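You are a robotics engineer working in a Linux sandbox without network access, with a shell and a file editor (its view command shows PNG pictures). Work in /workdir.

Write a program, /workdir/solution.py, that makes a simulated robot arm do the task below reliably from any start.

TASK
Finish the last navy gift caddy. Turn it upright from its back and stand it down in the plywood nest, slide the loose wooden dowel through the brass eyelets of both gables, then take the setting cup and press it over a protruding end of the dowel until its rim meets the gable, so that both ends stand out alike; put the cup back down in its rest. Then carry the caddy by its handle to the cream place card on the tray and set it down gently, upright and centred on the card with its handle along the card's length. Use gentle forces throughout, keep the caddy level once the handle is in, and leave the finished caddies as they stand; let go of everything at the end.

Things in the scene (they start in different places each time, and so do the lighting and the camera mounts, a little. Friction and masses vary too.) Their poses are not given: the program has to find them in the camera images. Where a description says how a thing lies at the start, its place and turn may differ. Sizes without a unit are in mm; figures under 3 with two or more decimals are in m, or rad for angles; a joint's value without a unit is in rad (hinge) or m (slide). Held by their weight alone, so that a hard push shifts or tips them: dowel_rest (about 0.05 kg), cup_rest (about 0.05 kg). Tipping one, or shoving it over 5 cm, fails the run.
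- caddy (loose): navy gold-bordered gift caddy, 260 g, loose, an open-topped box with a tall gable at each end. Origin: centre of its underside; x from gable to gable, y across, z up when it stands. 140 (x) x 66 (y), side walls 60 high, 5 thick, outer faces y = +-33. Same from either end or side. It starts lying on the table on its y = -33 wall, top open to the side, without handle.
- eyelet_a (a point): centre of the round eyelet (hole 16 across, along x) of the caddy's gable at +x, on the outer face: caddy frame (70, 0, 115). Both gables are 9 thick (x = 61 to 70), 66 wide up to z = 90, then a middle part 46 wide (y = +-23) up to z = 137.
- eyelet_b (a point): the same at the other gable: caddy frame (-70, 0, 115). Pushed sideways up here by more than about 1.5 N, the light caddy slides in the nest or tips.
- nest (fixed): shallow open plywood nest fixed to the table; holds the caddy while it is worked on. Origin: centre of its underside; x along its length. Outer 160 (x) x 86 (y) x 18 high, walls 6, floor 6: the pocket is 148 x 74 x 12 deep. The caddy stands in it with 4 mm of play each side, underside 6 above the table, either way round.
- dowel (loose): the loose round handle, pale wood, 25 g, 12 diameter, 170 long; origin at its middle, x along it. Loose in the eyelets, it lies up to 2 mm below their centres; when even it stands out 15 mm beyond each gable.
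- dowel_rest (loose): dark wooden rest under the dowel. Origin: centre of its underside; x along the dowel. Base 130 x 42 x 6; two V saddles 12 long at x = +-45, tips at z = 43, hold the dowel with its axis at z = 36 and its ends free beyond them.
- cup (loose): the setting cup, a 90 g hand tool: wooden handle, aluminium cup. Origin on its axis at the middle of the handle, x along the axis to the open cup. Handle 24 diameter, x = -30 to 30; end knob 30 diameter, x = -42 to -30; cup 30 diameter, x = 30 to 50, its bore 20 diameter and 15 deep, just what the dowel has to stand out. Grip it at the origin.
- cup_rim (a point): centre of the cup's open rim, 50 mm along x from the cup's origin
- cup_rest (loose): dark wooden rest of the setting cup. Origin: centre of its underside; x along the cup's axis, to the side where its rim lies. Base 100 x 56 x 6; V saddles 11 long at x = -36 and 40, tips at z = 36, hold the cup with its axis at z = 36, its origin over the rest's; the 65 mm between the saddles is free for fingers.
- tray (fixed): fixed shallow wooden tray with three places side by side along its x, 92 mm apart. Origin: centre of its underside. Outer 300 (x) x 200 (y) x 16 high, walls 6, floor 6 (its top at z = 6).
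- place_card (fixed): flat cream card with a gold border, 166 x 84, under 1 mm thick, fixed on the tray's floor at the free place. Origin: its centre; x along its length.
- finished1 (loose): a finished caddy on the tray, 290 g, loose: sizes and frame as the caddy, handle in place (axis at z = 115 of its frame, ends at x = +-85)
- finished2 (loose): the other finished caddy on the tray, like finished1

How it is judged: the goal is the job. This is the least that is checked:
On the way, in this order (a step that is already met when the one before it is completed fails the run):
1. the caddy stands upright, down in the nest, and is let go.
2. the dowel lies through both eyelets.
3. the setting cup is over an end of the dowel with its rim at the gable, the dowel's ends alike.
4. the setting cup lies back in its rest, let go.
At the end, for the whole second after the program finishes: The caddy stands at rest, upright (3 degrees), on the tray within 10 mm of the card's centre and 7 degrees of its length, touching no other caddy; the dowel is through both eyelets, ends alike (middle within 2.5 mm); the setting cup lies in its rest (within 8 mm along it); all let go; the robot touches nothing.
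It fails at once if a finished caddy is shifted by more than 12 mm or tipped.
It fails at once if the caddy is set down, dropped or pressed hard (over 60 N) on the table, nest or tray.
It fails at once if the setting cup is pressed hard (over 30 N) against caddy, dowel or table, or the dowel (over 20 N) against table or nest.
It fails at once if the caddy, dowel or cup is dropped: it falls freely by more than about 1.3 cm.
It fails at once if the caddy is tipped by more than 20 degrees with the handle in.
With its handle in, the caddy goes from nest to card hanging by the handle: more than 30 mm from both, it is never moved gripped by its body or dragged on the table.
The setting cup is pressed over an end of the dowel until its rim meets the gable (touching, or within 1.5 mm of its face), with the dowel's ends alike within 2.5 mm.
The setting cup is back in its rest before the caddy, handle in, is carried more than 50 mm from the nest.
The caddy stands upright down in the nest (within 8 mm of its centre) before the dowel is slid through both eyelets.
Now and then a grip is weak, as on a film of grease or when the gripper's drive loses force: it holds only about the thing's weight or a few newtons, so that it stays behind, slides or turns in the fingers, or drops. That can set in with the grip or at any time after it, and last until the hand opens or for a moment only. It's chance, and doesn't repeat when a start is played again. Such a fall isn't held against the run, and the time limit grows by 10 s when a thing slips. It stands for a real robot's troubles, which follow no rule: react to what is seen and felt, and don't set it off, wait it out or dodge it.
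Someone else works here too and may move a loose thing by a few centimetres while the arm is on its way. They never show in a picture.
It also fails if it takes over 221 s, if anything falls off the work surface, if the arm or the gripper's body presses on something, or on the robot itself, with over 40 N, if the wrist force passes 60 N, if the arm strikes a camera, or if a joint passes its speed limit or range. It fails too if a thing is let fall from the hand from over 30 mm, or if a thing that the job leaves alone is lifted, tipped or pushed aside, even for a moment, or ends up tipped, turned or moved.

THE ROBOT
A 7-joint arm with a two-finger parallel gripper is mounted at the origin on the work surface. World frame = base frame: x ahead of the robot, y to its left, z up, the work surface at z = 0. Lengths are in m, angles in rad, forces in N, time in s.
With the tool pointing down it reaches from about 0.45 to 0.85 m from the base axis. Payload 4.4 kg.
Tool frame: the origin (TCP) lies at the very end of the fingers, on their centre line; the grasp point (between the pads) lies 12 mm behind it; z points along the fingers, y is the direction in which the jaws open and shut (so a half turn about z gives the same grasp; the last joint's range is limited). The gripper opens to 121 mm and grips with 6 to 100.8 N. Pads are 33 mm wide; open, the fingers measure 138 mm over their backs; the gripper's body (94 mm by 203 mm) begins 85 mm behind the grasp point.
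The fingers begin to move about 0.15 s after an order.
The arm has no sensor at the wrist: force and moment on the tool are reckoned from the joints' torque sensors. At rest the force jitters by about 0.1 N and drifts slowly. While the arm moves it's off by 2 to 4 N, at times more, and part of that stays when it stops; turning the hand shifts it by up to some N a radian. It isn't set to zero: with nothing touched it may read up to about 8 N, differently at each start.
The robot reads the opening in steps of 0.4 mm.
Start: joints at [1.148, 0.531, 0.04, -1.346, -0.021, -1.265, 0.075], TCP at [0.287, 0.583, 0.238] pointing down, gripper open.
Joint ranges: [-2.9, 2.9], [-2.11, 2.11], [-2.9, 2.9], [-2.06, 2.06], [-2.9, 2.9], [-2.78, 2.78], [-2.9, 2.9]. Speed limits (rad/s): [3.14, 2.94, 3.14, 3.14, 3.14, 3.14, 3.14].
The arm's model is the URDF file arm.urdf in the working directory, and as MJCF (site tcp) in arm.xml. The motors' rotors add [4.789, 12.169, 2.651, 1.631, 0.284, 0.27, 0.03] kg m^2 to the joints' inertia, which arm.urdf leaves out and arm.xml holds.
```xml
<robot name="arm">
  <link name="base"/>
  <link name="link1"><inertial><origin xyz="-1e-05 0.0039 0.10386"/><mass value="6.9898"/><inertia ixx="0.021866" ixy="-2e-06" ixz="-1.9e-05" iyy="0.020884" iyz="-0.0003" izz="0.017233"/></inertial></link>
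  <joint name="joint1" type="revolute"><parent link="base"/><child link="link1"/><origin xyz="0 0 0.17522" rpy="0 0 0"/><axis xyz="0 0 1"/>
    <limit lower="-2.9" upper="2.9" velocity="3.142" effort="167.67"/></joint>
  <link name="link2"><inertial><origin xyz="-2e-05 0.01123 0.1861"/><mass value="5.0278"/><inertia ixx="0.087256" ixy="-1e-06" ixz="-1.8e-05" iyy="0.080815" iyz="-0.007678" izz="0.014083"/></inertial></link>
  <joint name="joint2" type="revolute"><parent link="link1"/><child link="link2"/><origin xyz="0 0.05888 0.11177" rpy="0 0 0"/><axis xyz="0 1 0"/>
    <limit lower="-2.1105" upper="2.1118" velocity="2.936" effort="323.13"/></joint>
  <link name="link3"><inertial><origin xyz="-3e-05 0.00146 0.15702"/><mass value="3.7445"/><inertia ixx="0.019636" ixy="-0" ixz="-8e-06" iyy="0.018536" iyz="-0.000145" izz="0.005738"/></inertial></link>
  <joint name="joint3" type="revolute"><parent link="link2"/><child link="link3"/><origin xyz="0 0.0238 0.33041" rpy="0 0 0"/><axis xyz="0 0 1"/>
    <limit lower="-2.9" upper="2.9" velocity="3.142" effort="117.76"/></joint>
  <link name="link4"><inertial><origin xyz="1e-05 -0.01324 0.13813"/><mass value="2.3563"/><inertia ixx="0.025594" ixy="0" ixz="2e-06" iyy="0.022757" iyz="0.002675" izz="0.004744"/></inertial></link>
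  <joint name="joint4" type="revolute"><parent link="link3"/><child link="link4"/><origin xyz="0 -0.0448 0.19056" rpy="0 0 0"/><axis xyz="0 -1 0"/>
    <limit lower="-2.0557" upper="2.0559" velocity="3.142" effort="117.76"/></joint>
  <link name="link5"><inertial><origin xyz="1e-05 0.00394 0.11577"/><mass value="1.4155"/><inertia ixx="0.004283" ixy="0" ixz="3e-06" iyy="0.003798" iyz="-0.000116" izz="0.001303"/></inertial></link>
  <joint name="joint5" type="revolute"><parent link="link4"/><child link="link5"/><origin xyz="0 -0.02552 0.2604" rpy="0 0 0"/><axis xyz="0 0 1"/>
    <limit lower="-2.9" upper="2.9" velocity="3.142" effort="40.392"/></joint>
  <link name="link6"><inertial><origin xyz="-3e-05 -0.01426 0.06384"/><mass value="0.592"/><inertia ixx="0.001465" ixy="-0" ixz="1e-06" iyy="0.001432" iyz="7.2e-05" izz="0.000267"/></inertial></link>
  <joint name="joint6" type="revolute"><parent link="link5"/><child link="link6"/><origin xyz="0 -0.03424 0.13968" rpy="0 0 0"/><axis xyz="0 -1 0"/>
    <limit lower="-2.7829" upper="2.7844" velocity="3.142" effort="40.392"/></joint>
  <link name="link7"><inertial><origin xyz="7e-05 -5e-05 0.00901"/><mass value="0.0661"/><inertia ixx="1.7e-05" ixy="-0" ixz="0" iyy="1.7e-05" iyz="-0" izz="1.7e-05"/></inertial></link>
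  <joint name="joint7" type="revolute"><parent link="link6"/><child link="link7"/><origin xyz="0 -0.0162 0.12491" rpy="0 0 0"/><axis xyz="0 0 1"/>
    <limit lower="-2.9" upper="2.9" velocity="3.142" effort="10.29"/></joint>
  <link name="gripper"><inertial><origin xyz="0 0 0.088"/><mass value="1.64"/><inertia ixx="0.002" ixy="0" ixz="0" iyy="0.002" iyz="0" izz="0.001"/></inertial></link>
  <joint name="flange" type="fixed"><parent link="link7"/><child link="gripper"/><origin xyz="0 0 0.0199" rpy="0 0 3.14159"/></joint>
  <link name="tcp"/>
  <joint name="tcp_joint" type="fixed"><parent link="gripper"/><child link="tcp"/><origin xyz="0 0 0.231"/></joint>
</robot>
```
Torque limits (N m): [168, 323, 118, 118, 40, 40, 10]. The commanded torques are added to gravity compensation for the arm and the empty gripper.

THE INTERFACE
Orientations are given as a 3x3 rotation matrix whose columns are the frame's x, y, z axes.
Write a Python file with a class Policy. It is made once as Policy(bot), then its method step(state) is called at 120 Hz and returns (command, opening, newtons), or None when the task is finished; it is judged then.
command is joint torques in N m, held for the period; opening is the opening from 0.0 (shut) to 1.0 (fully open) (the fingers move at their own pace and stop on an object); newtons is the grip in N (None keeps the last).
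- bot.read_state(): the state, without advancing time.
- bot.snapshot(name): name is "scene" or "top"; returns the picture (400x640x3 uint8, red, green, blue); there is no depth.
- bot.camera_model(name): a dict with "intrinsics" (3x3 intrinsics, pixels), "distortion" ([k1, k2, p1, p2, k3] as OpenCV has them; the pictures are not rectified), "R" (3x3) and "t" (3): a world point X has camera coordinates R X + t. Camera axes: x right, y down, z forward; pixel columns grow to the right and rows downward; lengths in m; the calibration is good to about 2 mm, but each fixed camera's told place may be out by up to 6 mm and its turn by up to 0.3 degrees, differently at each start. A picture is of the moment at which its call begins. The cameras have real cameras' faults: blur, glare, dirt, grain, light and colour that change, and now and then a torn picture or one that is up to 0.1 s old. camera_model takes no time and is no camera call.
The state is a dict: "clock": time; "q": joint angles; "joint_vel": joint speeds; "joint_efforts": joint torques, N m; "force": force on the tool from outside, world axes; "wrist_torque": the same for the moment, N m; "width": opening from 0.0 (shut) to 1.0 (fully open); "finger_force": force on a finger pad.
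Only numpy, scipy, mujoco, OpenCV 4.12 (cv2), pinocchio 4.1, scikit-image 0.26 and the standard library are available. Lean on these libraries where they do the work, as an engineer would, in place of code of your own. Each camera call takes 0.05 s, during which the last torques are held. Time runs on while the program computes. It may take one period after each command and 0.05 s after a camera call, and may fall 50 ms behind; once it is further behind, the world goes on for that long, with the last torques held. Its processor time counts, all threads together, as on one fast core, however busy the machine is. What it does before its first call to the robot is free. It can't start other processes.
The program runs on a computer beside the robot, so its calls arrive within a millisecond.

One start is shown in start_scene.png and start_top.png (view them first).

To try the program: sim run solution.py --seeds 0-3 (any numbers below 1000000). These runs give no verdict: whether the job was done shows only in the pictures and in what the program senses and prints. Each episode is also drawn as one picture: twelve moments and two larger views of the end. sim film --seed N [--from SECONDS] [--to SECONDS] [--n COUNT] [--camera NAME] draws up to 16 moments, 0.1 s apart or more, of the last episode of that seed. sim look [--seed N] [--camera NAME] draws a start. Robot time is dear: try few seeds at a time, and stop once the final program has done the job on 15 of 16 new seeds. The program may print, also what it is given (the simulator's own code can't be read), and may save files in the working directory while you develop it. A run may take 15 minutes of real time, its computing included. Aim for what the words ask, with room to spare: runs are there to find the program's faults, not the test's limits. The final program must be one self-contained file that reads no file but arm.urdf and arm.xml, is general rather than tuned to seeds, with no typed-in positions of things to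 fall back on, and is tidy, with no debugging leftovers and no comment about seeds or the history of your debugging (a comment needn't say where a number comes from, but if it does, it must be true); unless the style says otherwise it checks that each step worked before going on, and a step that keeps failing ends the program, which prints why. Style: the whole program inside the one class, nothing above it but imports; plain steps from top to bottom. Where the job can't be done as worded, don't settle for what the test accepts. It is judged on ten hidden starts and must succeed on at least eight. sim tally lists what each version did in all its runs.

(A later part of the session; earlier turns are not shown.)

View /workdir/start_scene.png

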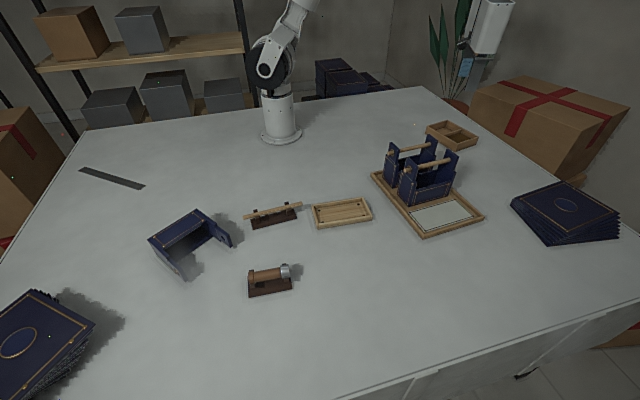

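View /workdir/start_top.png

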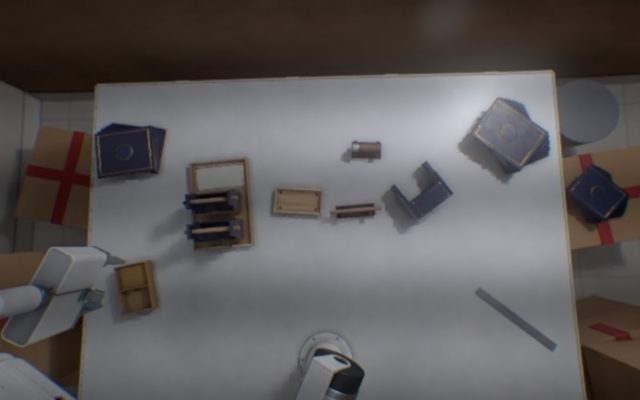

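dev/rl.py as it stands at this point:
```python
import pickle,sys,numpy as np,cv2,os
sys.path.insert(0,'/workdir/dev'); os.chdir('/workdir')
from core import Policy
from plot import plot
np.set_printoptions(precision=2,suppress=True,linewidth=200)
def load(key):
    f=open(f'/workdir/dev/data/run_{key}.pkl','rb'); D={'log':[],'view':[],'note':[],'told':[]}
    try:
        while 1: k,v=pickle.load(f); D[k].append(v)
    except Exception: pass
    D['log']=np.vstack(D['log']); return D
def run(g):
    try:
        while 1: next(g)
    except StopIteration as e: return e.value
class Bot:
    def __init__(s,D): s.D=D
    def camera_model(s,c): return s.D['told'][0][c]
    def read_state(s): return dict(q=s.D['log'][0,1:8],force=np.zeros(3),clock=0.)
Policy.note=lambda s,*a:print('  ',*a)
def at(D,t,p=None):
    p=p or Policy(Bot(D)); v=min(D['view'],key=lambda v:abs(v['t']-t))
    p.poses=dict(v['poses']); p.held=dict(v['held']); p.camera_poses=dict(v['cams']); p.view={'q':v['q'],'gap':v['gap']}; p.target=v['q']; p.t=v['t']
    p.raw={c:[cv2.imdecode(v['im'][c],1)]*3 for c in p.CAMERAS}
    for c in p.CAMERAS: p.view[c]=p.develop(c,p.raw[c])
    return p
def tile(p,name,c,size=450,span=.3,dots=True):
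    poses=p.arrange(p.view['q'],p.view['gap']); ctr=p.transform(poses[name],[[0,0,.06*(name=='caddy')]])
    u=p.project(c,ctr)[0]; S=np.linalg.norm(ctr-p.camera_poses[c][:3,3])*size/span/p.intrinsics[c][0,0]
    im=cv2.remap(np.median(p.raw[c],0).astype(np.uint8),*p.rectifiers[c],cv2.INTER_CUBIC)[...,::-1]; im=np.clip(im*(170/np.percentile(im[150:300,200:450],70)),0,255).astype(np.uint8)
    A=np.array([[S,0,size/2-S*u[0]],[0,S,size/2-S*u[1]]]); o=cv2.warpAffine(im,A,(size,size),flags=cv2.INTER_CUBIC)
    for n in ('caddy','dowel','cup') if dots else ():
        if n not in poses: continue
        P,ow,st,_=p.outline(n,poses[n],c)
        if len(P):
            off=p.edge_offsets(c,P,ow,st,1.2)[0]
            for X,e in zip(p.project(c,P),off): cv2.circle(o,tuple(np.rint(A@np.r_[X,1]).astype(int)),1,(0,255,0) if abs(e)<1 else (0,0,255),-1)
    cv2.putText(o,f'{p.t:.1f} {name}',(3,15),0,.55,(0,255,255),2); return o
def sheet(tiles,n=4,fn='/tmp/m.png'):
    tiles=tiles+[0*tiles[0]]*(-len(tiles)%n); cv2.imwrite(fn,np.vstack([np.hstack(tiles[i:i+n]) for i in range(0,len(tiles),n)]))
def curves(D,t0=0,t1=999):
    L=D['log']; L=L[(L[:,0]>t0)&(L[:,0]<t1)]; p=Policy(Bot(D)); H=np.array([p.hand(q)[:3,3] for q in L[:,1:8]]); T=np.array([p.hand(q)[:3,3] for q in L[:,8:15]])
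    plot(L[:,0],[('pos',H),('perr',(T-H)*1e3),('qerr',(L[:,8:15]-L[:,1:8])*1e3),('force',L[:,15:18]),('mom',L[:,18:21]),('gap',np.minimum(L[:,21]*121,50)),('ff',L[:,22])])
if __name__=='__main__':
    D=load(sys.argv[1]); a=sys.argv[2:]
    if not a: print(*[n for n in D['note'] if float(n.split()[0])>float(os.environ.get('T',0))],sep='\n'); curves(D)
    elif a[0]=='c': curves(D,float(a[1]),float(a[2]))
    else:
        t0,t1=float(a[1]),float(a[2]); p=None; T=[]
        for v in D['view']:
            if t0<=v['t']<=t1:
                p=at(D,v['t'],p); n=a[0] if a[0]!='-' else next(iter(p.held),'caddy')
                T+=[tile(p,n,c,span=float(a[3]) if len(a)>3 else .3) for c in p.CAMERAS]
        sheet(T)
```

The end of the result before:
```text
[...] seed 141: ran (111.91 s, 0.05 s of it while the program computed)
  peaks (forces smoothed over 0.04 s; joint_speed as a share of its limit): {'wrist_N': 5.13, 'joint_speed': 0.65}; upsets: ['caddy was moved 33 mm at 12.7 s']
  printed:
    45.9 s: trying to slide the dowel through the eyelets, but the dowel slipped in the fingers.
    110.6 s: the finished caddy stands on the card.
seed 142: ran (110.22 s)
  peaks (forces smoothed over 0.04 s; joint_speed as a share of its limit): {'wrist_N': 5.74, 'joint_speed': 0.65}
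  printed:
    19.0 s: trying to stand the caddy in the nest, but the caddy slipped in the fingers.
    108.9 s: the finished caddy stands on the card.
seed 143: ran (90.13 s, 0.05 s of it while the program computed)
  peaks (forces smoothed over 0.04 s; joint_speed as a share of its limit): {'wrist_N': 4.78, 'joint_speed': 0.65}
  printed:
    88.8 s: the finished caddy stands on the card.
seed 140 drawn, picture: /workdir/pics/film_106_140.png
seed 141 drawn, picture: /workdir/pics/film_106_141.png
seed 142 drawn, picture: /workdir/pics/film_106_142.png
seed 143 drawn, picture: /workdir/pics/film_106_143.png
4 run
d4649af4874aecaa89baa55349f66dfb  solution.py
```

```bash
cd /workdir && sim film --seed 140 --from 64 --to 100 --n 16 --camera scene; python - <<'E'
import cv2,numpy as np,glob
T=[]
for s in range(128,144):
    im=cv2.imread(sorted(glob.glob(f'pics/film_*_{s}.png'))[-1]); c=cv2.resize(im[675+70:675+300,860:1190],None,fx=1.45,fy=1.45,interpolation=cv2.INTER_CUBIC)
    c=cv2.resize(im[675+90:675+350,780:1160],None,fx=1.3,fy=1.3,interpolation=cv2.INTER_CUBIC)
    cv2.putText(c,str(s),(5,20),0,.7,(0,255,255),2); T.append(c)
cv2.imwrite('/tmp/m.png',np.vstack([np.hstack(T[i:i+4]) for i in range(0,16,4)]))
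E
sim run dev/dbg.py --seeds 140;  K=$(ls -t dev/data | head -1 | tr -dc 0-9); T=52 python dev/rl.py $K | grep -v "cup seat\|fit cup_rest" | head -50
```

View /tmp/m.png

View /workdir/pics/part_17_140.png

```text
picture: /workdir/pics/part_17_140.png
seed 140: ran (122.03 s)
  peaks (forces smoothed over 0.04 s; joint_speed as a share of its limit): {'wrist_N': 5.29, 'joint_speed': 0.66}; upsets: ['caddy was moved 17 mm at 12.6 s']
  printed:
    KEY 330921
    73.2 s: trying to set the dowel with the cup, but the dowel's ends are not alike.
    120.7 s: the finished caddy stands on the card.
seed 140 drawn, picture: /workdir/pics/film_107_140.png
1 run
52.3 fit dowel 3 0.952 0.092 63 [-0.15 -0.    0.25 -0.    2.99  0.  ]
54.3 fit dowel 3 0.963 0.043 54 [-0.    0.   -0.04  0.   -2.73 -0.  ]
54.3 fit caddy 2 0.961 0.194 58 [ 0.18  0.   -0.19  0.    2.65  0.  ]
54.3 pushed -0.490
58.4 fit caddy 3 0.934 0.214 236 [-0.08 -0.64  0.   -0.    0.    3.65]
58.4 fit dowel 1 0.932 0.000 158 [-1.96  0.    0.    0.    0.    0.  ]
58.4 handle 9.000 7.041
58.4 DONE slide the dowel through the eyelets
59.0 plan cup 3.230 [ 0.24  0.73 -0.54 -1.58  0.57 -0.66  1.21] [[0.0, -0.296, -0.955], [0.0, -0.004, -0.011]]
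61.1 find ['cup_rest', 'cup'] [((0.83), 0.52), ((0.41), 0.37), ((0.35), 0.37)]
61.1 moved cup True 0.326
62.6 gap 23.584 29.998
65.8 fit cup 3 1.000 0.867 36 [-2.03 -0.07 -0.23  0.01  8.04 -2.49]
69.9 fit caddy 2 0.977 0.513 57 [-1.76  0.   -0.35  0.    4.94 -0.  ]
69.9 pushed 1.195
73.2 fit caddy 3 0.937 0.514 128 [-1.59 -0.38  0.   -0.    0.    1.31]
73.2 fit dowel 1 0.904 0.000 73 [-5.23  0.    0.    0.    0.    0.  ]
73.2 handle 0.000 -5.234
81.9 fit caddy 3 0.877 0.083 236 [ 0.03 -0.18  0.   -0.    0.    2.23]
82.8 fit cup 3 0.493 1.313 109 [  2.01   0.87   0.62  27.25   0.   -88.08]
82.9 fit cup 6 0.463 1.453 117 [  -1.81    0.8     2.15    2.09 -176.82   14.12]
82.9 fit cup 3 0.409 0.714 123 [-1.11 -0.14  0.34 17.38  0.   56.18]
83.0 fit cup 6 0.529 1.432 126 [   1.      2.62    3.76   -5.01  137.05 -112.15]
83.1 fit cup 3 0.711 0.865 102 [ -2.23   0.59  -0.69 -15.27  -0.    49.37]
83.2 fit cup 6 0.878 1.552 97 [  -2.96   -1.06    2.28   27.22 -240.11  -89.93]
83.3 fit cup 3 0.731 1.440 105 [ -4.46   0.47   1.38 -18.1   -0.   -58.5 ]
83.4 fit cup 6 0.815 1.230 105 [  2.26  -2.5    3.59  -0.47 147.97  85.07]
83.4 find ['cup_rest', 'cup'] [((0.49), 0.78), ((0.48), 0.76), ((0.6), 0.74), ((0.83), 0.74), ((0.91), 0.72), ((0.77), 0.71)]
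83.4 recovered cup [ 0.18 -0.98  0.    0.68  0.98  0.18  0.   -0.11  0.    0.    1.    0.04]
83.4 fit caddy 3 0.877 0.083 236 [ 0.03 -0.18  0.   -0.    0.    2.23]
83.5 fit dowel 1 0.843 0.000 155 [3.9 0.  0.  0.  0.  0. ]
83.5 handle -5.234 -1.331
84.0 plan cup 3.340 [ 0.24  0.74 -0.54 -1.58  0.56 -0.66  1.22] [[-0.0, -0.296, -0.955], [0.0, -0.004, -0.011]]
87.8 find ['cup_rest', 'cup'] [((0.89), 0.52), ((0.54), 0.37), ((0.31), 0.37)]
87.8 moved cup True 0.416
89.3 gap 23.584 29.998
92.6 fit cup 3 1.000 1.007 35 [-2.34 -0.13 -0.42  0.01 11.22 -3.47]
96.7 fit caddy 2 0.973 0.689 58 [-2.19  0.   -0.28  0.    4.05  0.  ]
96.7 pushed 1.724
99.9 fit caddy 3 0.936 0.635 127 [-1.77 -0.    0.   -0.    0.    1.9 ]
100.0 fit dowel 1 0.903 0.000 72 [-4.01  0.    0.    0.    0.    0.  ]
100.0 handle -0.000 -4.014
100.0 DONE set the dowel with the cup
103.0 set down cup -0.197
106.5 fit cup 3 0.866 0.231 115 [ 0.55 -0.21  0.03  0.    0.58  3.86]
106.5 DONE put the cup back
106.5 plan caddy 2.030 [ 0.22  0.54  0.01 -1.52  0.08 -1.31  1.88] [[-0.0, -0.247, -0.969], [-0.0, -0.005, 0.094]]
108.9 fit caddy 3 0.924 0.094 163 [-0.14 -0.22  0.    0.   -0.   -2.39]
109.0 fit caddy 3 0.527 2.045 145 [   3.93    2.12   -0.      0.     -0.   -114.25]
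109.0 find ['caddy', 'dowel'] [((0.92), 0.5), ((0.53), 0.37)]
```

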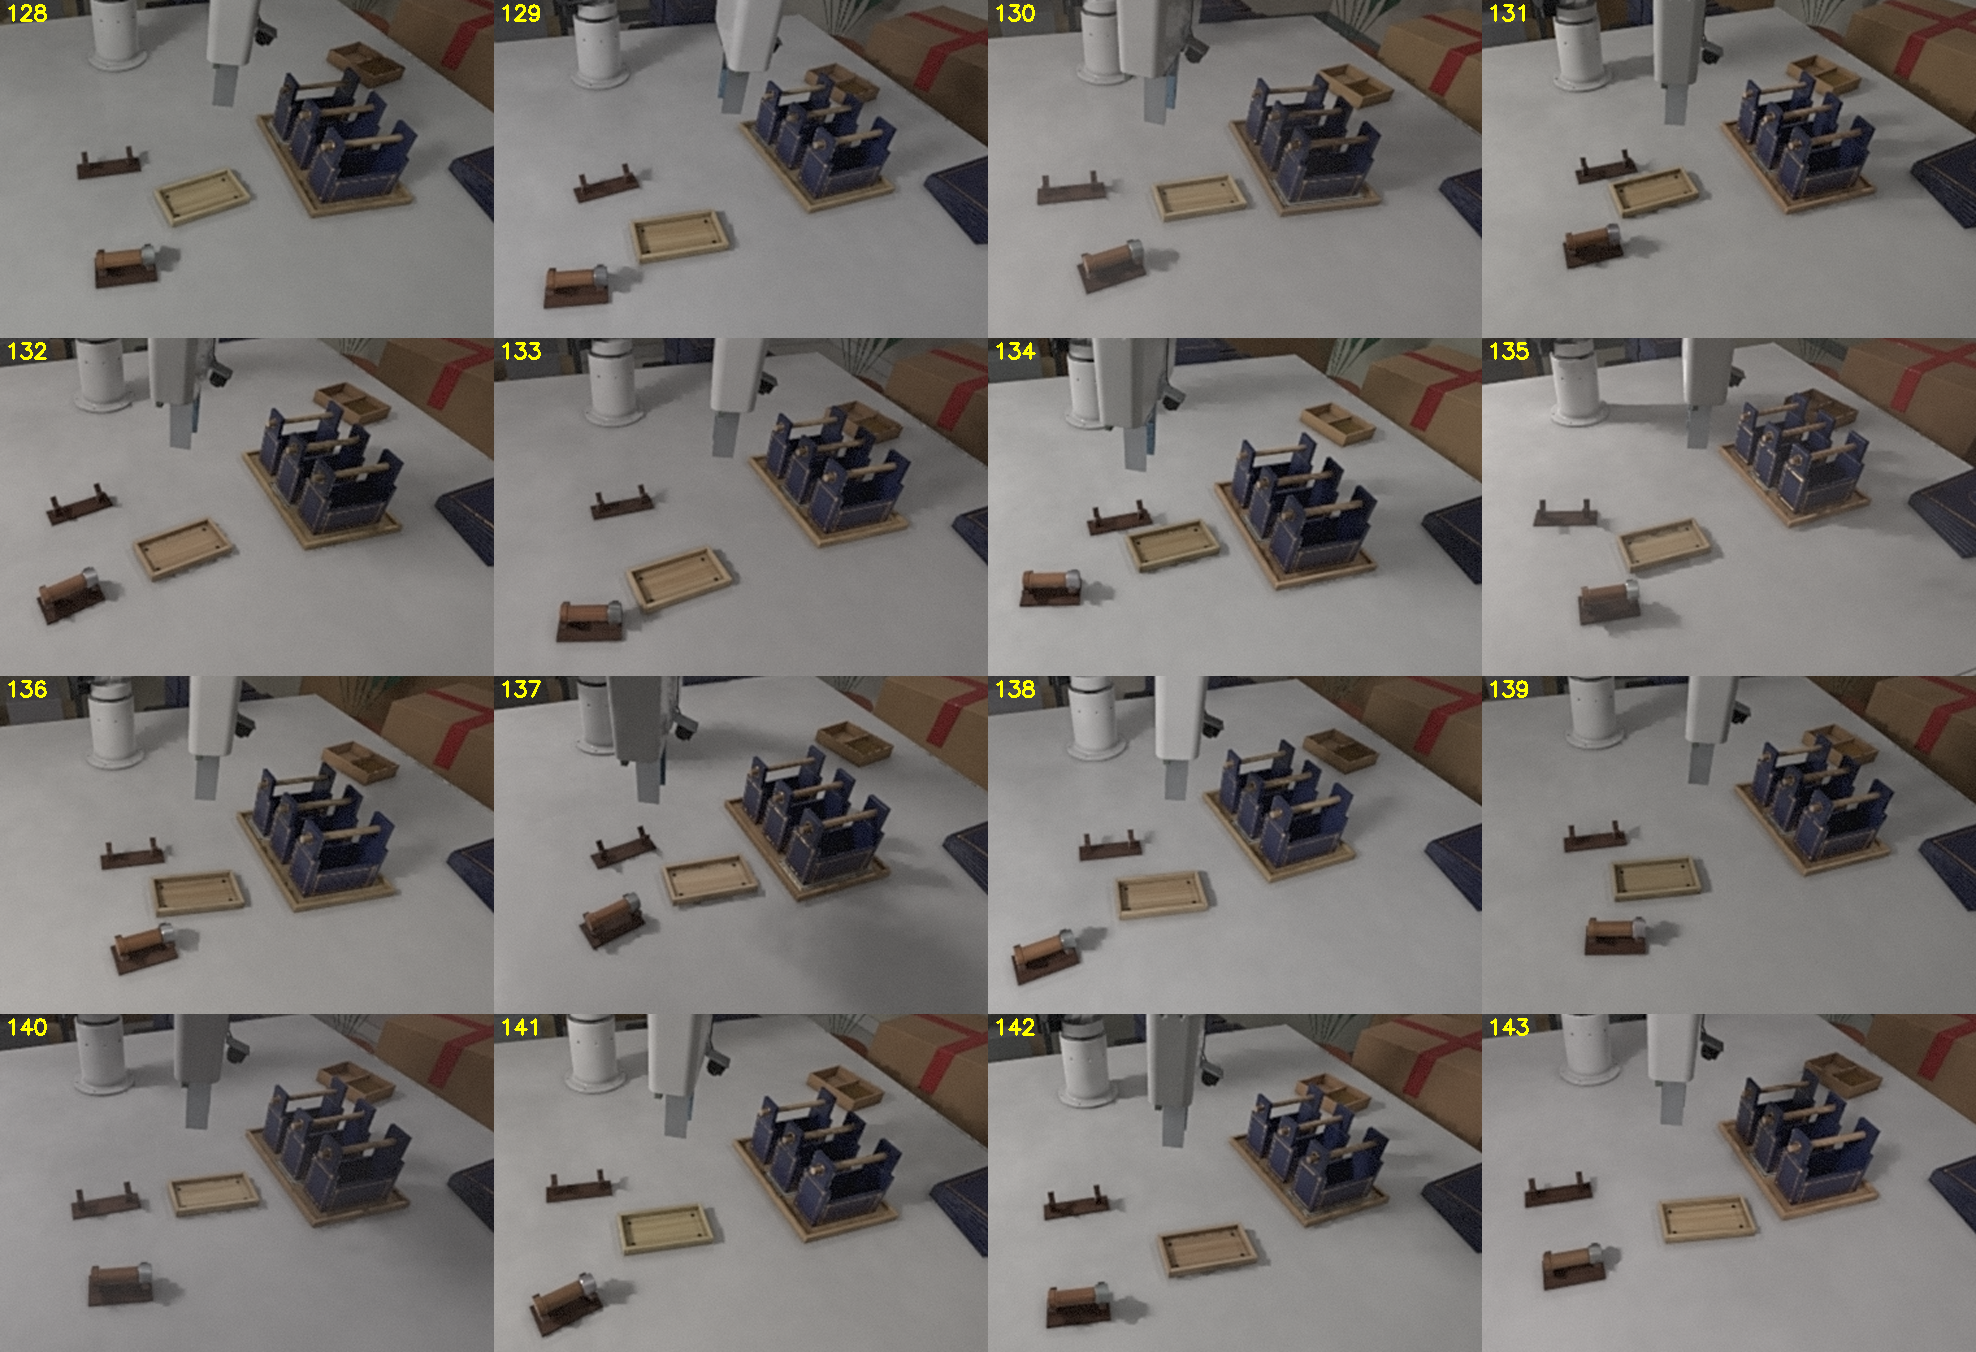

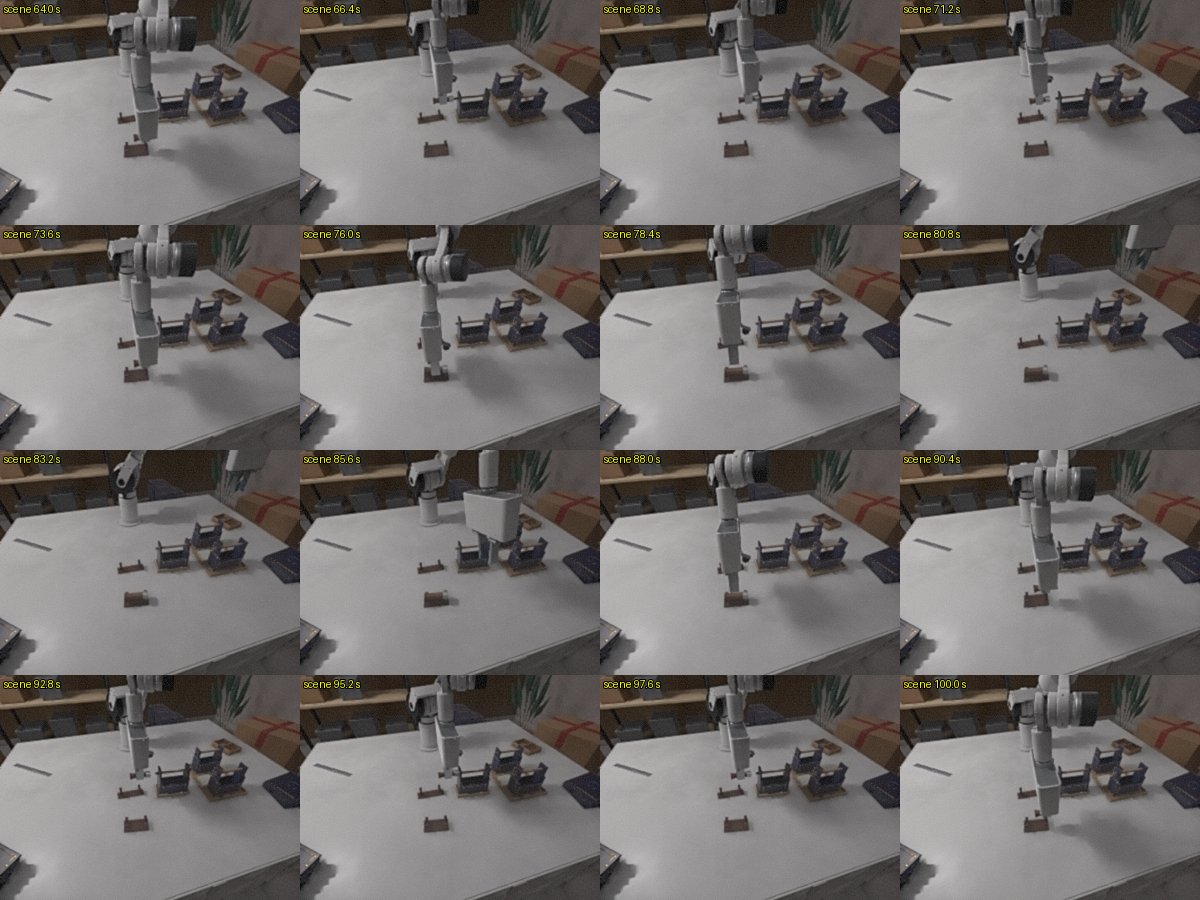

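```bash
cd /workdir && sim tally | tail -30; sed -n '/def thread_dowel/,/def deliver/p;/def put_back/,/def hand(/p' solution.py; python - <<'E'
import ast,re
s=open('/workdir/solution.py').read(); t=ast.parse(s)
print([type(n).__name__ for n in t.body])
c=t.body[-1]
names=[n.name for n in c.body if isinstance(n,ast.FunctionDef)]+[x.id for n in c.body if isinstance(n,ast.Assign) for x in n.targets]
print('unused',[n for n in names if len(re.findall(r'\b'+n+r'\b',s))<2])
print(re.findall(r'(?i)seed|debug|dbg|open\(',s))
E
grep -n "#" solution.py | grep -v "# ---"
```

```text
versions 1-11: 44 runs
version 12, dev/dbg.py: 4 runs, on seeds 10-13; peak wrist force 8 N, highest fall 51 mm, largest shift of a thing to be left alone 1 mm
version 13, solution.py: 8 runs, on seeds 100-107; peak wrist force 14 N, highest fall 6 mm, largest shift of a thing to be left alone 1 mm
version 14, dev/dbg.py: 1 runs, on seeds 105; peak wrist force 11 N, highest fall 5 mm, largest shift of a thing to be left alone 0 mm
version 15, solution.py: 5 runs, on seeds 105,108-111; peak wrist force 10 N, highest fall 40 mm, largest shift of a thing to be left alone 2 mm
version 16, dev/dbg.py: 1 runs, on seeds 110; peak wrist force 5 N, highest fall 0 mm, largest shift of a thing to be left alone 1 mm
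version 17, dev/dbg.py: 3 runs, on seeds 2,110,115; peak wrist force 5 N, highest fall 1 mm, largest shift of a thing to be left alone 5 mm
version 18, solution.py: 4 runs, on seeds 112-115; peak wrist force 11 N, highest fall 0 mm, largest shift of a thing to be left alone 1 mm
version 19, solution.py: 9 runs, on seeds 115-123; peak wrist force 8 N, highest fall 1 mm, largest shift of a thing to be left alone 2 mm
version 20, dev/dbg.py: 3 runs, on seeds 114,116,123; peak wrist force 6 N, highest fall 0 mm, largest shift of a thing to be left alone 1 mm
version 21, solution.py: 5 runs, on seeds 123-127; peak wrist force 7 N, highest fall 0 mm, largest shift of a thing to be left alone 108 mm
version 22, dev/dbg.py: 4 runs, on seeds 2,110,124,140; peak wrist force 5 N, highest fall 33 mm, largest shift of a thing to be left alone 21 mm
version 23, solution.py as it stands: 16 runs, on seeds 128-143; peak wrist force 7 N, highest fall 0 mm, largest shift of a thing to be left alone 11 mm
    def thread_dowel(self):
        """Holds the dowel by one end and slides it in until the fingers are close to the gable."""
        if self.threaded:
            return
        lifted, beside, start, through = yield from self.pick("dowel", self.dowel_options, 0.012, 30)
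        yield from self.carry("dowel", lifted)
        yield from self.inspect("dowel")
        yield from self.carry("dowel", beside)
        yield from self.carry("dowel", start)
        way_back = [self.hand()] + self.way_back
        inward = self.twist(start, through) / self.apart(start, through)
        for gable in (0.012, 0.143):  # the way from the start to each gable
            yield from self.carry("dowel", self.nudged(start, inward * (gable - 0.012)), 0.12, way_back)
            yield from self.inspect("dowel")
            yield from self.carry("dowel", self.nudged(start, inward * (gable - 0.005)), 0.04, way_back)
            yield from self.carry("dowel", self.nudged(start, inward * (gable + 0.006)), 0.02, way_back)
            yield from self.inspect("dowel")
            if (yield from self.caddy_pushed(inward)) > 0.003:
                raise self.Setback("the dowel missed an eyelet")
        yield from self.carry("dowel", self.raised(through, -0.001), 0.02, way_back)
        yield from self.release("dowel")
        self.threaded = True
        yield from self.step_back(through)
        yield from self.measure_handle()

    def set_dowel(self):
        """Presses the cup over the dowel's longer end until the caddy is seen to give a little."""
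        lifted, beside, start, seated = yield from self.pick("cup", self.cup_options, 0.024, 30)
        yield from self.carry("cup", lifted)
        yield from self.carry("cup", beside)
        yield from self.carry("cup", start)
        yield from self.inspect("cup")
        way_back = [self.hand()] + self.way_back
        inward = self.along(seated, 1)
        yield from self.carry("cup", self.nudged(seated, -0.014 * inward), 0.05, way_back)
        for overrun in (0.0015, 0.003, 0.0045):
            yield from self.carry("cup", self.nudged(seated, overrun * inward), 0.012, way_back)
            yield from self.look()
            if (yield from self.caddy_pushed(inward)) > 0.0007:
                break
        else:
            raise self.Setback("the cup's rim does not meet the gable")
        self.poses["dowel"] = self.poses["caddy"] @ self.frame(z=self.HANDLE)
        yield from self.carry("cup", start, 0.06, way_back)
        yield from self.carry("cup", beside, 0.3, way_back[1:])
        yield from self.look()
        if abs((yield from self.measure_handle())) > self.SEEN_UNEVEN:
            raise self.Setback("the dowel's ends are not alike")
        self.poses["dowel"] = self.poses["caddy"] @ self.frame(z=self.HANDLE)  # the cup gauges finer than the cameras

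    def return_cup(self):
        if not self.held and not self.in_rest("cup"):
            for pose in (yield from self.pick("cup", self.cup_return_options, 0.024, 30))[:-2]:
                yield from self.carry("cup", pose)
            yield from self.look()
        if self.held:
            yield from self.locate_rest("cup")
            seat = yield from self.cup_seat()
            yield from self.carry("cup", self.raised(seat, 0.04))
            yield from self.set_down("cup", seat)
            yield from self.step_back(seat)
            if not (yield from self.verify(["cup"], self.SLIDING, 2, visible=True)) or not self.in_rest("cup"):
                raise self.Setback("the cup does not lie in its rest")

    def deliver(self):
    def put_back(self):
        """Takes what slips in the hand to a safe place, lowers it until it rests and lets go."""
        name = next(iter(self.held))
        self.gripped_gap = None
        if name == "dowel" and len(self.way_back) > 1:
            with contextlib.suppress(self.Setback):
                yield from self.lead_dowel_away()
        *stops, last = self.way_back
        with contextlib.suppress(self.Setback):  # it may fall out on the way
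            while stops and (yield from self.feel(stops[0], 0.1, 6)):
                stops.pop(0)
            if not stops:
                yield from self.feel(self.raised(last, np.clip(self.hand()[2, 3] - last[2, 3], 0, 0.014)), 0.05, 6)
        with contextlib.suppress(self.Setback):
            for newtons in (self.newtons, 6):  # loosely held, it settles flat
                self.newtons = newtons
                yield from self.feel(self.raised(self.hand(), min(0, last[2, 3] - self.hand()[2, 3])), 0.02, 4.5)
        yield from self.release(name)

    def lead_dowel_away(self):
        """Lifts a dowel that may droop clear of things, and sets its way back to lead down to free table."""
        if np.linalg.norm(self.offset(self.hand(), self.way_back[0])[1:]) < 0.005:  # it may be in the eyelets
            yield from self.feel(self.way_back[0], 0.1, 6)
        top = self.raised(self.hand(), 0.05)
        ahead = (top @ self.held["dowel"])[:2, 3] - top[:2, 3]
        heading = self.frame(*top[:2, 3], yaw=np.arctan2(ahead[1], ahead[0]))
        upright = self.frame(roll=np.pi, yaw=np.pi * (ahead @ top[:2, 0] < 0))
        # The hand comes down on an arc about the dowel's tip, which may already be on the table.
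        heights = [top[2, 3]] + [z for z in (0.11, 0.06, 0.001) if z < top[2, 3] - 0.02]
        reaches = np.sqrt(0.16 ** 2 - np.minimum(heights, 0.16) ** 2)
        for aside, back in itertools.product((0, 0.04, -0.04, 0.08, -0.08, 0.12, -0.12), (0, 0.05, 0.1, 0.15, 0.2)):
            yield
            first, *arc = (heading @ self.frame(reaches[0] - reach - back, aside, z) @ upright
                           for z, reach in zip(heights, reaches))
            lying = self.raised(arc[-1], 0.013)
            paths = [self.trace(self.target, self.nudged(lying, self.along(heading, x)), 0.04) for x in (0, 0.04)]
            if self.within_reach(*lying[:2, 3], margin=0.08) and all(
                    path is not None and self.clearance(path[-1:], self.OPEN_GAP["dowel"]) > 0.011 for path in paths):
                yield from self.feel(top, 0.1, 6)
                yield from self.feel(first, 0.15, 6)
                self.way_back, self.newtons = arc, 6
                return

    def recover(self, name):
        """Empties the hand, takes it out of the picture and finds out where a thing has got to."""
        if self.held:
            yield from self.put_back()
        else:
            self.opening = max(self.opening, self.OPEN_GAP[name] / self.STROKE)
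            yield from self.feel(self.raised(self.hand(), np.clip(0.18 - self.hand()[2, 3], 0, self.HOVER)), 0.15, 10)
        yield from self.travel(np.r_[self.home[:6], self.target[6]])
        yield from self.look()
        if name == "dowel" and self.threaded:
            self.threaded = False
            try:
                yield from self.measure_handle()
                self.threaded = True
                return
            except self.Setback:
                pass
        if name != "caddy":
            yield from self.locate_rest(name)
            yield from self.verify(self.load("caddy"), self.SLIDING, 6)
        yield from self.locate_fallen(name)
        if name == "caddy" and not self.threaded:
            yield from self.locate("dowel")
            yield from self.locate("cup")
        if self.threaded:
            yield from self.measure_handle()

    # ------------------------------------------------------------------ planning moves

    def hand(self, q=None):
['Import', 'Import', 'Import', 'Import', 'Import', 'ImportFrom', 'ImportFrom', 'ImportFrom', 'ImportFrom', 'ClassDef']
unused ['__init__']
[]
27:    # Brightness and warmth (red minus blue) of each material, relative to the table's colour.
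28:    # Parts whose shape or colour is only vaguely known block the view, but their edges are not used.
32:    # Parts in mm: (material, x range, y range, z range) is a box, (material, x range, radius) a rod.
58:    SLIDING = np.diag([0.01, 0.01, 0, 0, 0, 0.1])[[0, 1, 5]]  # how a thing that rests on a level surface may move
60:    CUP_GRIPS = (0, -0.012, 0.012)  # along the handle: its middle, unless a fall has put something in the way
61:    FLOOR = 0.006  # of nest and tray
62:    EYELET = 0.115  # above the caddy's underside
63:    HANDLE = 0.113  # the axis of a dowel that lies in the eyelets
64:    GABLE = 0.070  # outer face, from the caddy's middle
65:    SEEN_UNEVEN = 0.005  # the least shift of the dowel in its eyelets that the cameras tell for certain
84:        self.poses = {}  # where the things are believed to be
85:        self.held = {}  # the things in the hand, in the tool frame
87:        self.way_back = []  # tool poses that lead a held thing to a safe place
194:        for gable in (0.012, 0.143):  # the way from the start to each gable
231:        self.poses["dowel"] = self.poses["caddy"] @ self.frame(z=self.HANDLE)  # the cup gauges finer than the cameras
252:            if abs(uneven) > self.SEEN_UNEVEN:  # a fall has shifted the handle
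393:            # With the tool pointing down, it is swung round over its own place and then taken across.
519:        slack = 0.004 * (len(self.held) > 1)  # the handle's play in the eyelets
553:        with contextlib.suppress(self.Setback):  # it may fall out on the way
559:            for newtons in (self.newtons, 6):  # loosely held, it settles flat
566:        if np.linalg.norm(self.offset(self.hand(), self.way_back[0])[1:]) < 0.005:  # it may be in the eyelets
572:        # The hand comes down on an arc about the dowel's tip, which may already be on the table.
682:                if distance < least:  # either measure now and then comes out too small for two boxes
744:        if self.photographing:  # camera calls hold the torques for long, which only soft gains can bear
773:        limit = newtons + 10 * angle  # turning the hand shifts the force reading
776:        harmless = np.linspace(self.force, self.free_force, 8)  # easing a touch is no new touch
861:        # Information matrix of the errors of both cameras' poses (shift, then turn).
897:        # The table's colour is a smooth surface, fitted robustly over the part within the arm's reach.
920:        # Glare and dirt wash things out, so the contrast is stretched until the darkest spot nearby is like navy.
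979:            # A point inside a thing shows it to both cameras; one outside shows something else to at least one.
1057:        # A navy face seen at a glancing angle shines like the table, so its edge is trusted less.
1075:        # Shadows change the brightness but hardly the warmth, so the brightness counts for less.
1098:        # The unknowns: the things' motion, the cameras' errors, and how much blur swells the outline in each camera.
1126:                # Neighbouring points err alike, so a long outline counts as no more than 30 points.
1137:        # Dirt or glare may spoil one camera's view, so the better of two full views counts most.
```

```bash
cd /workdir && cp solution.py /tmp/tested.py && sed -i 's/# the least shift of the dowel in its eyelets that the cameras tell for certain/# the cameras may misjudge the dowel'"'"'s place in its eyelets by about this much/' solution.py dev/p_head.py && python -c "
import ast; print('same code:',ast.dump(ast.parse(open('solution.py').read()))==ast.dump(ast.parse(open('/tmp/tested.py').read())))"; diff /tmp/tested.py solution.py; sim tally | tail -2; python - <<'E'
import cv2,numpy as np,glob
T=[]
for s in (132,135,136,139,141,142):
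    im=cv2.imread(sorted(glob.glob(f'pics/film_*_{s}.png'))[0]); 
    a=cv2.cvtColor(im[0:225,0:300],cv2.COLOR_BGR2GRAY).astype(float); b=cv2.cvtColor(im[450:675,900:1200],cv2.COLOR_BGR2GRAY).astype(float)
    b*=np.median(a[120:180,80:220])/np.median(b[120:180,80:220])
    c=np.dstack([b,b,a])[55:175,90:270].clip(0,255).astype(np.uint8); c=cv2.resize(c,None,fx=3.5,fy=3.5,interpolation=cv2.INTER_CUBIC); cv2.putText(c,str(s),(5,20),0,.7,(0,255,255),2); T.append(c)
cv2.imwrite('/tmp/m.png',np.vstack([np.hstack(T[:3]),np.hstack(T[3:])]))
E
```

View /tmp/m.png

```text
same code: True
65c65
<     SEEN_UNEVEN = 0.005  # the least shift of the dowel in its eyelets that the cameras tell for certain
---
>     SEEN_UNEVEN = 0.005  # the cameras may misjudge the dowel's place in its eyelets by about this much
version 23, solution.py: 16 runs, on seeds 128-143; peak wrist force 7 N, highest fall 0 mm, largest shift of a thing to be left alone 11 mm
The program as it stands hasn't run.
```

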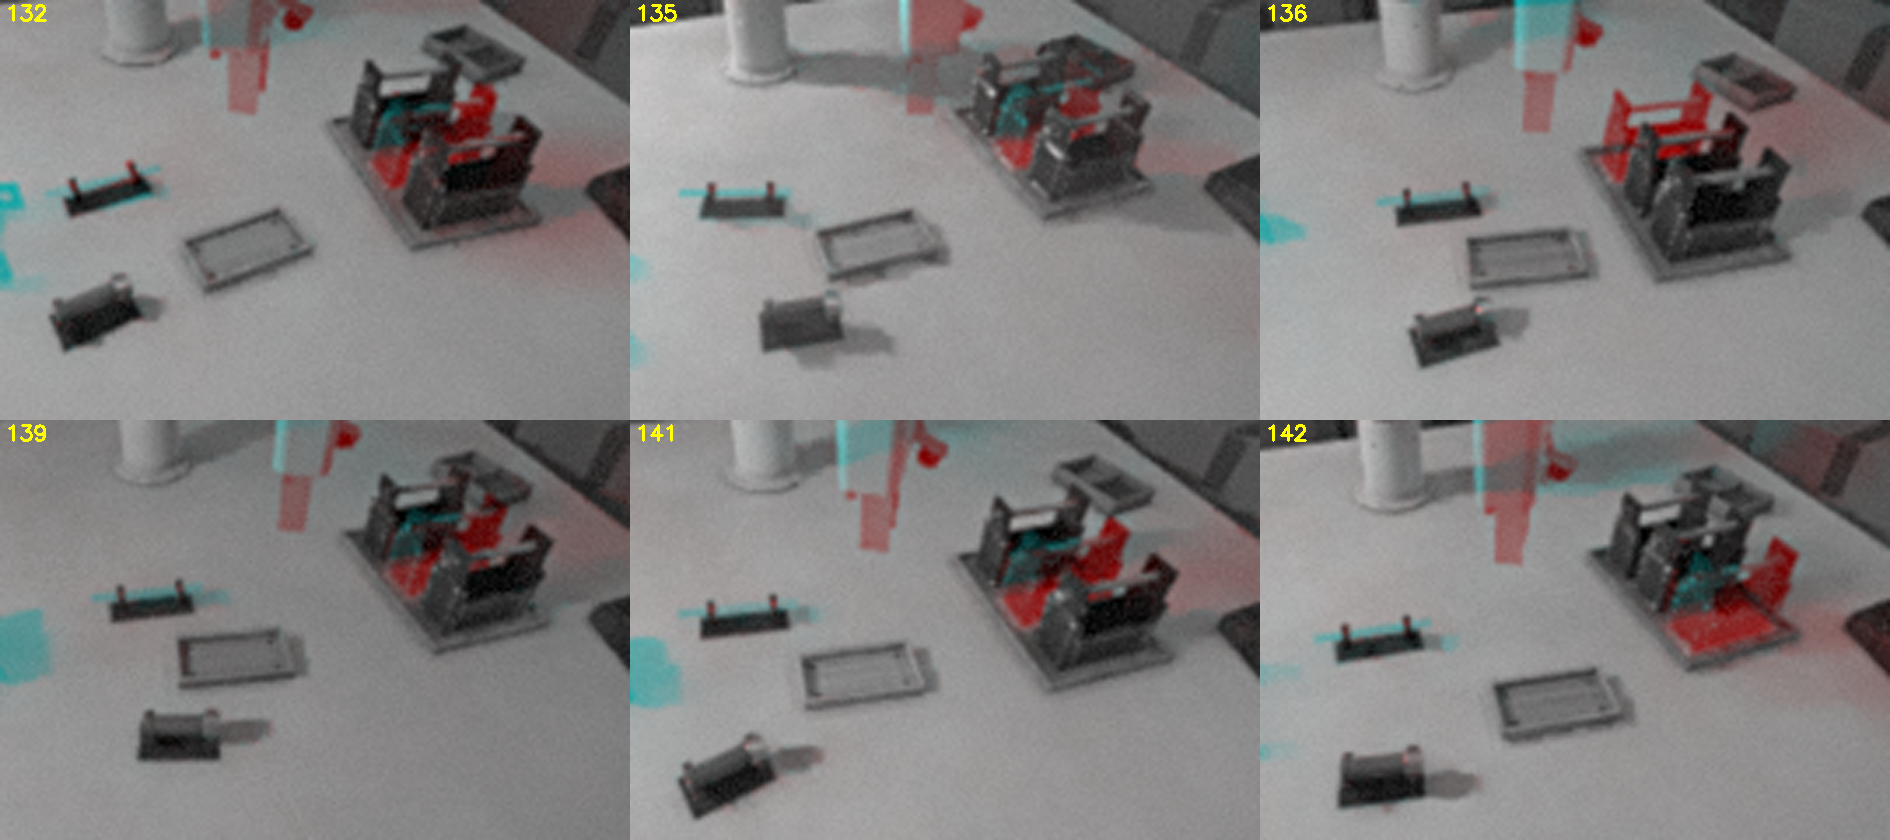

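```bash
cd /workdir && sim run solution.py --seeds 144; sim tally | tail -2; cp $(ls pics/film_*_144.png) /tmp/m.png
```

View /tmp/m.png

```text
seed 144: stopped at 241.01 s: out of time (241.01 s, 0.23 s of it while the program computed)
  peaks (forces smoothed over 0.04 s; joint_speed as a share of its limit): {'wrist_N': 6.52, 'joint_speed': 0.66}; upsets: ['caddy was moved 30 mm at 12.1 s']
  printed:
    39.2 s: trying to stand the caddy in the nest, but the caddy catches on something.
    89.6 s: trying to stand the caddy in the nest, but the caddy catches on something.
    139.4 s: trying to stand the caddy in the nest, but the caddy catches on something.
seed 144 drawn, picture: /workdir/pics/film_108_144.png
1 run
version 23, solution.py: 16 runs, on seeds 128-143; peak wrist force 7 N, highest fall 0 mm, largest shift of a thing to be left alone 11 mm
version 24, solution.py as it stands: 1 runs, on seeds 144; peak wrist force 6 N, highest fall 0 mm, largest shift of a thing to be left alone 0 mm
```

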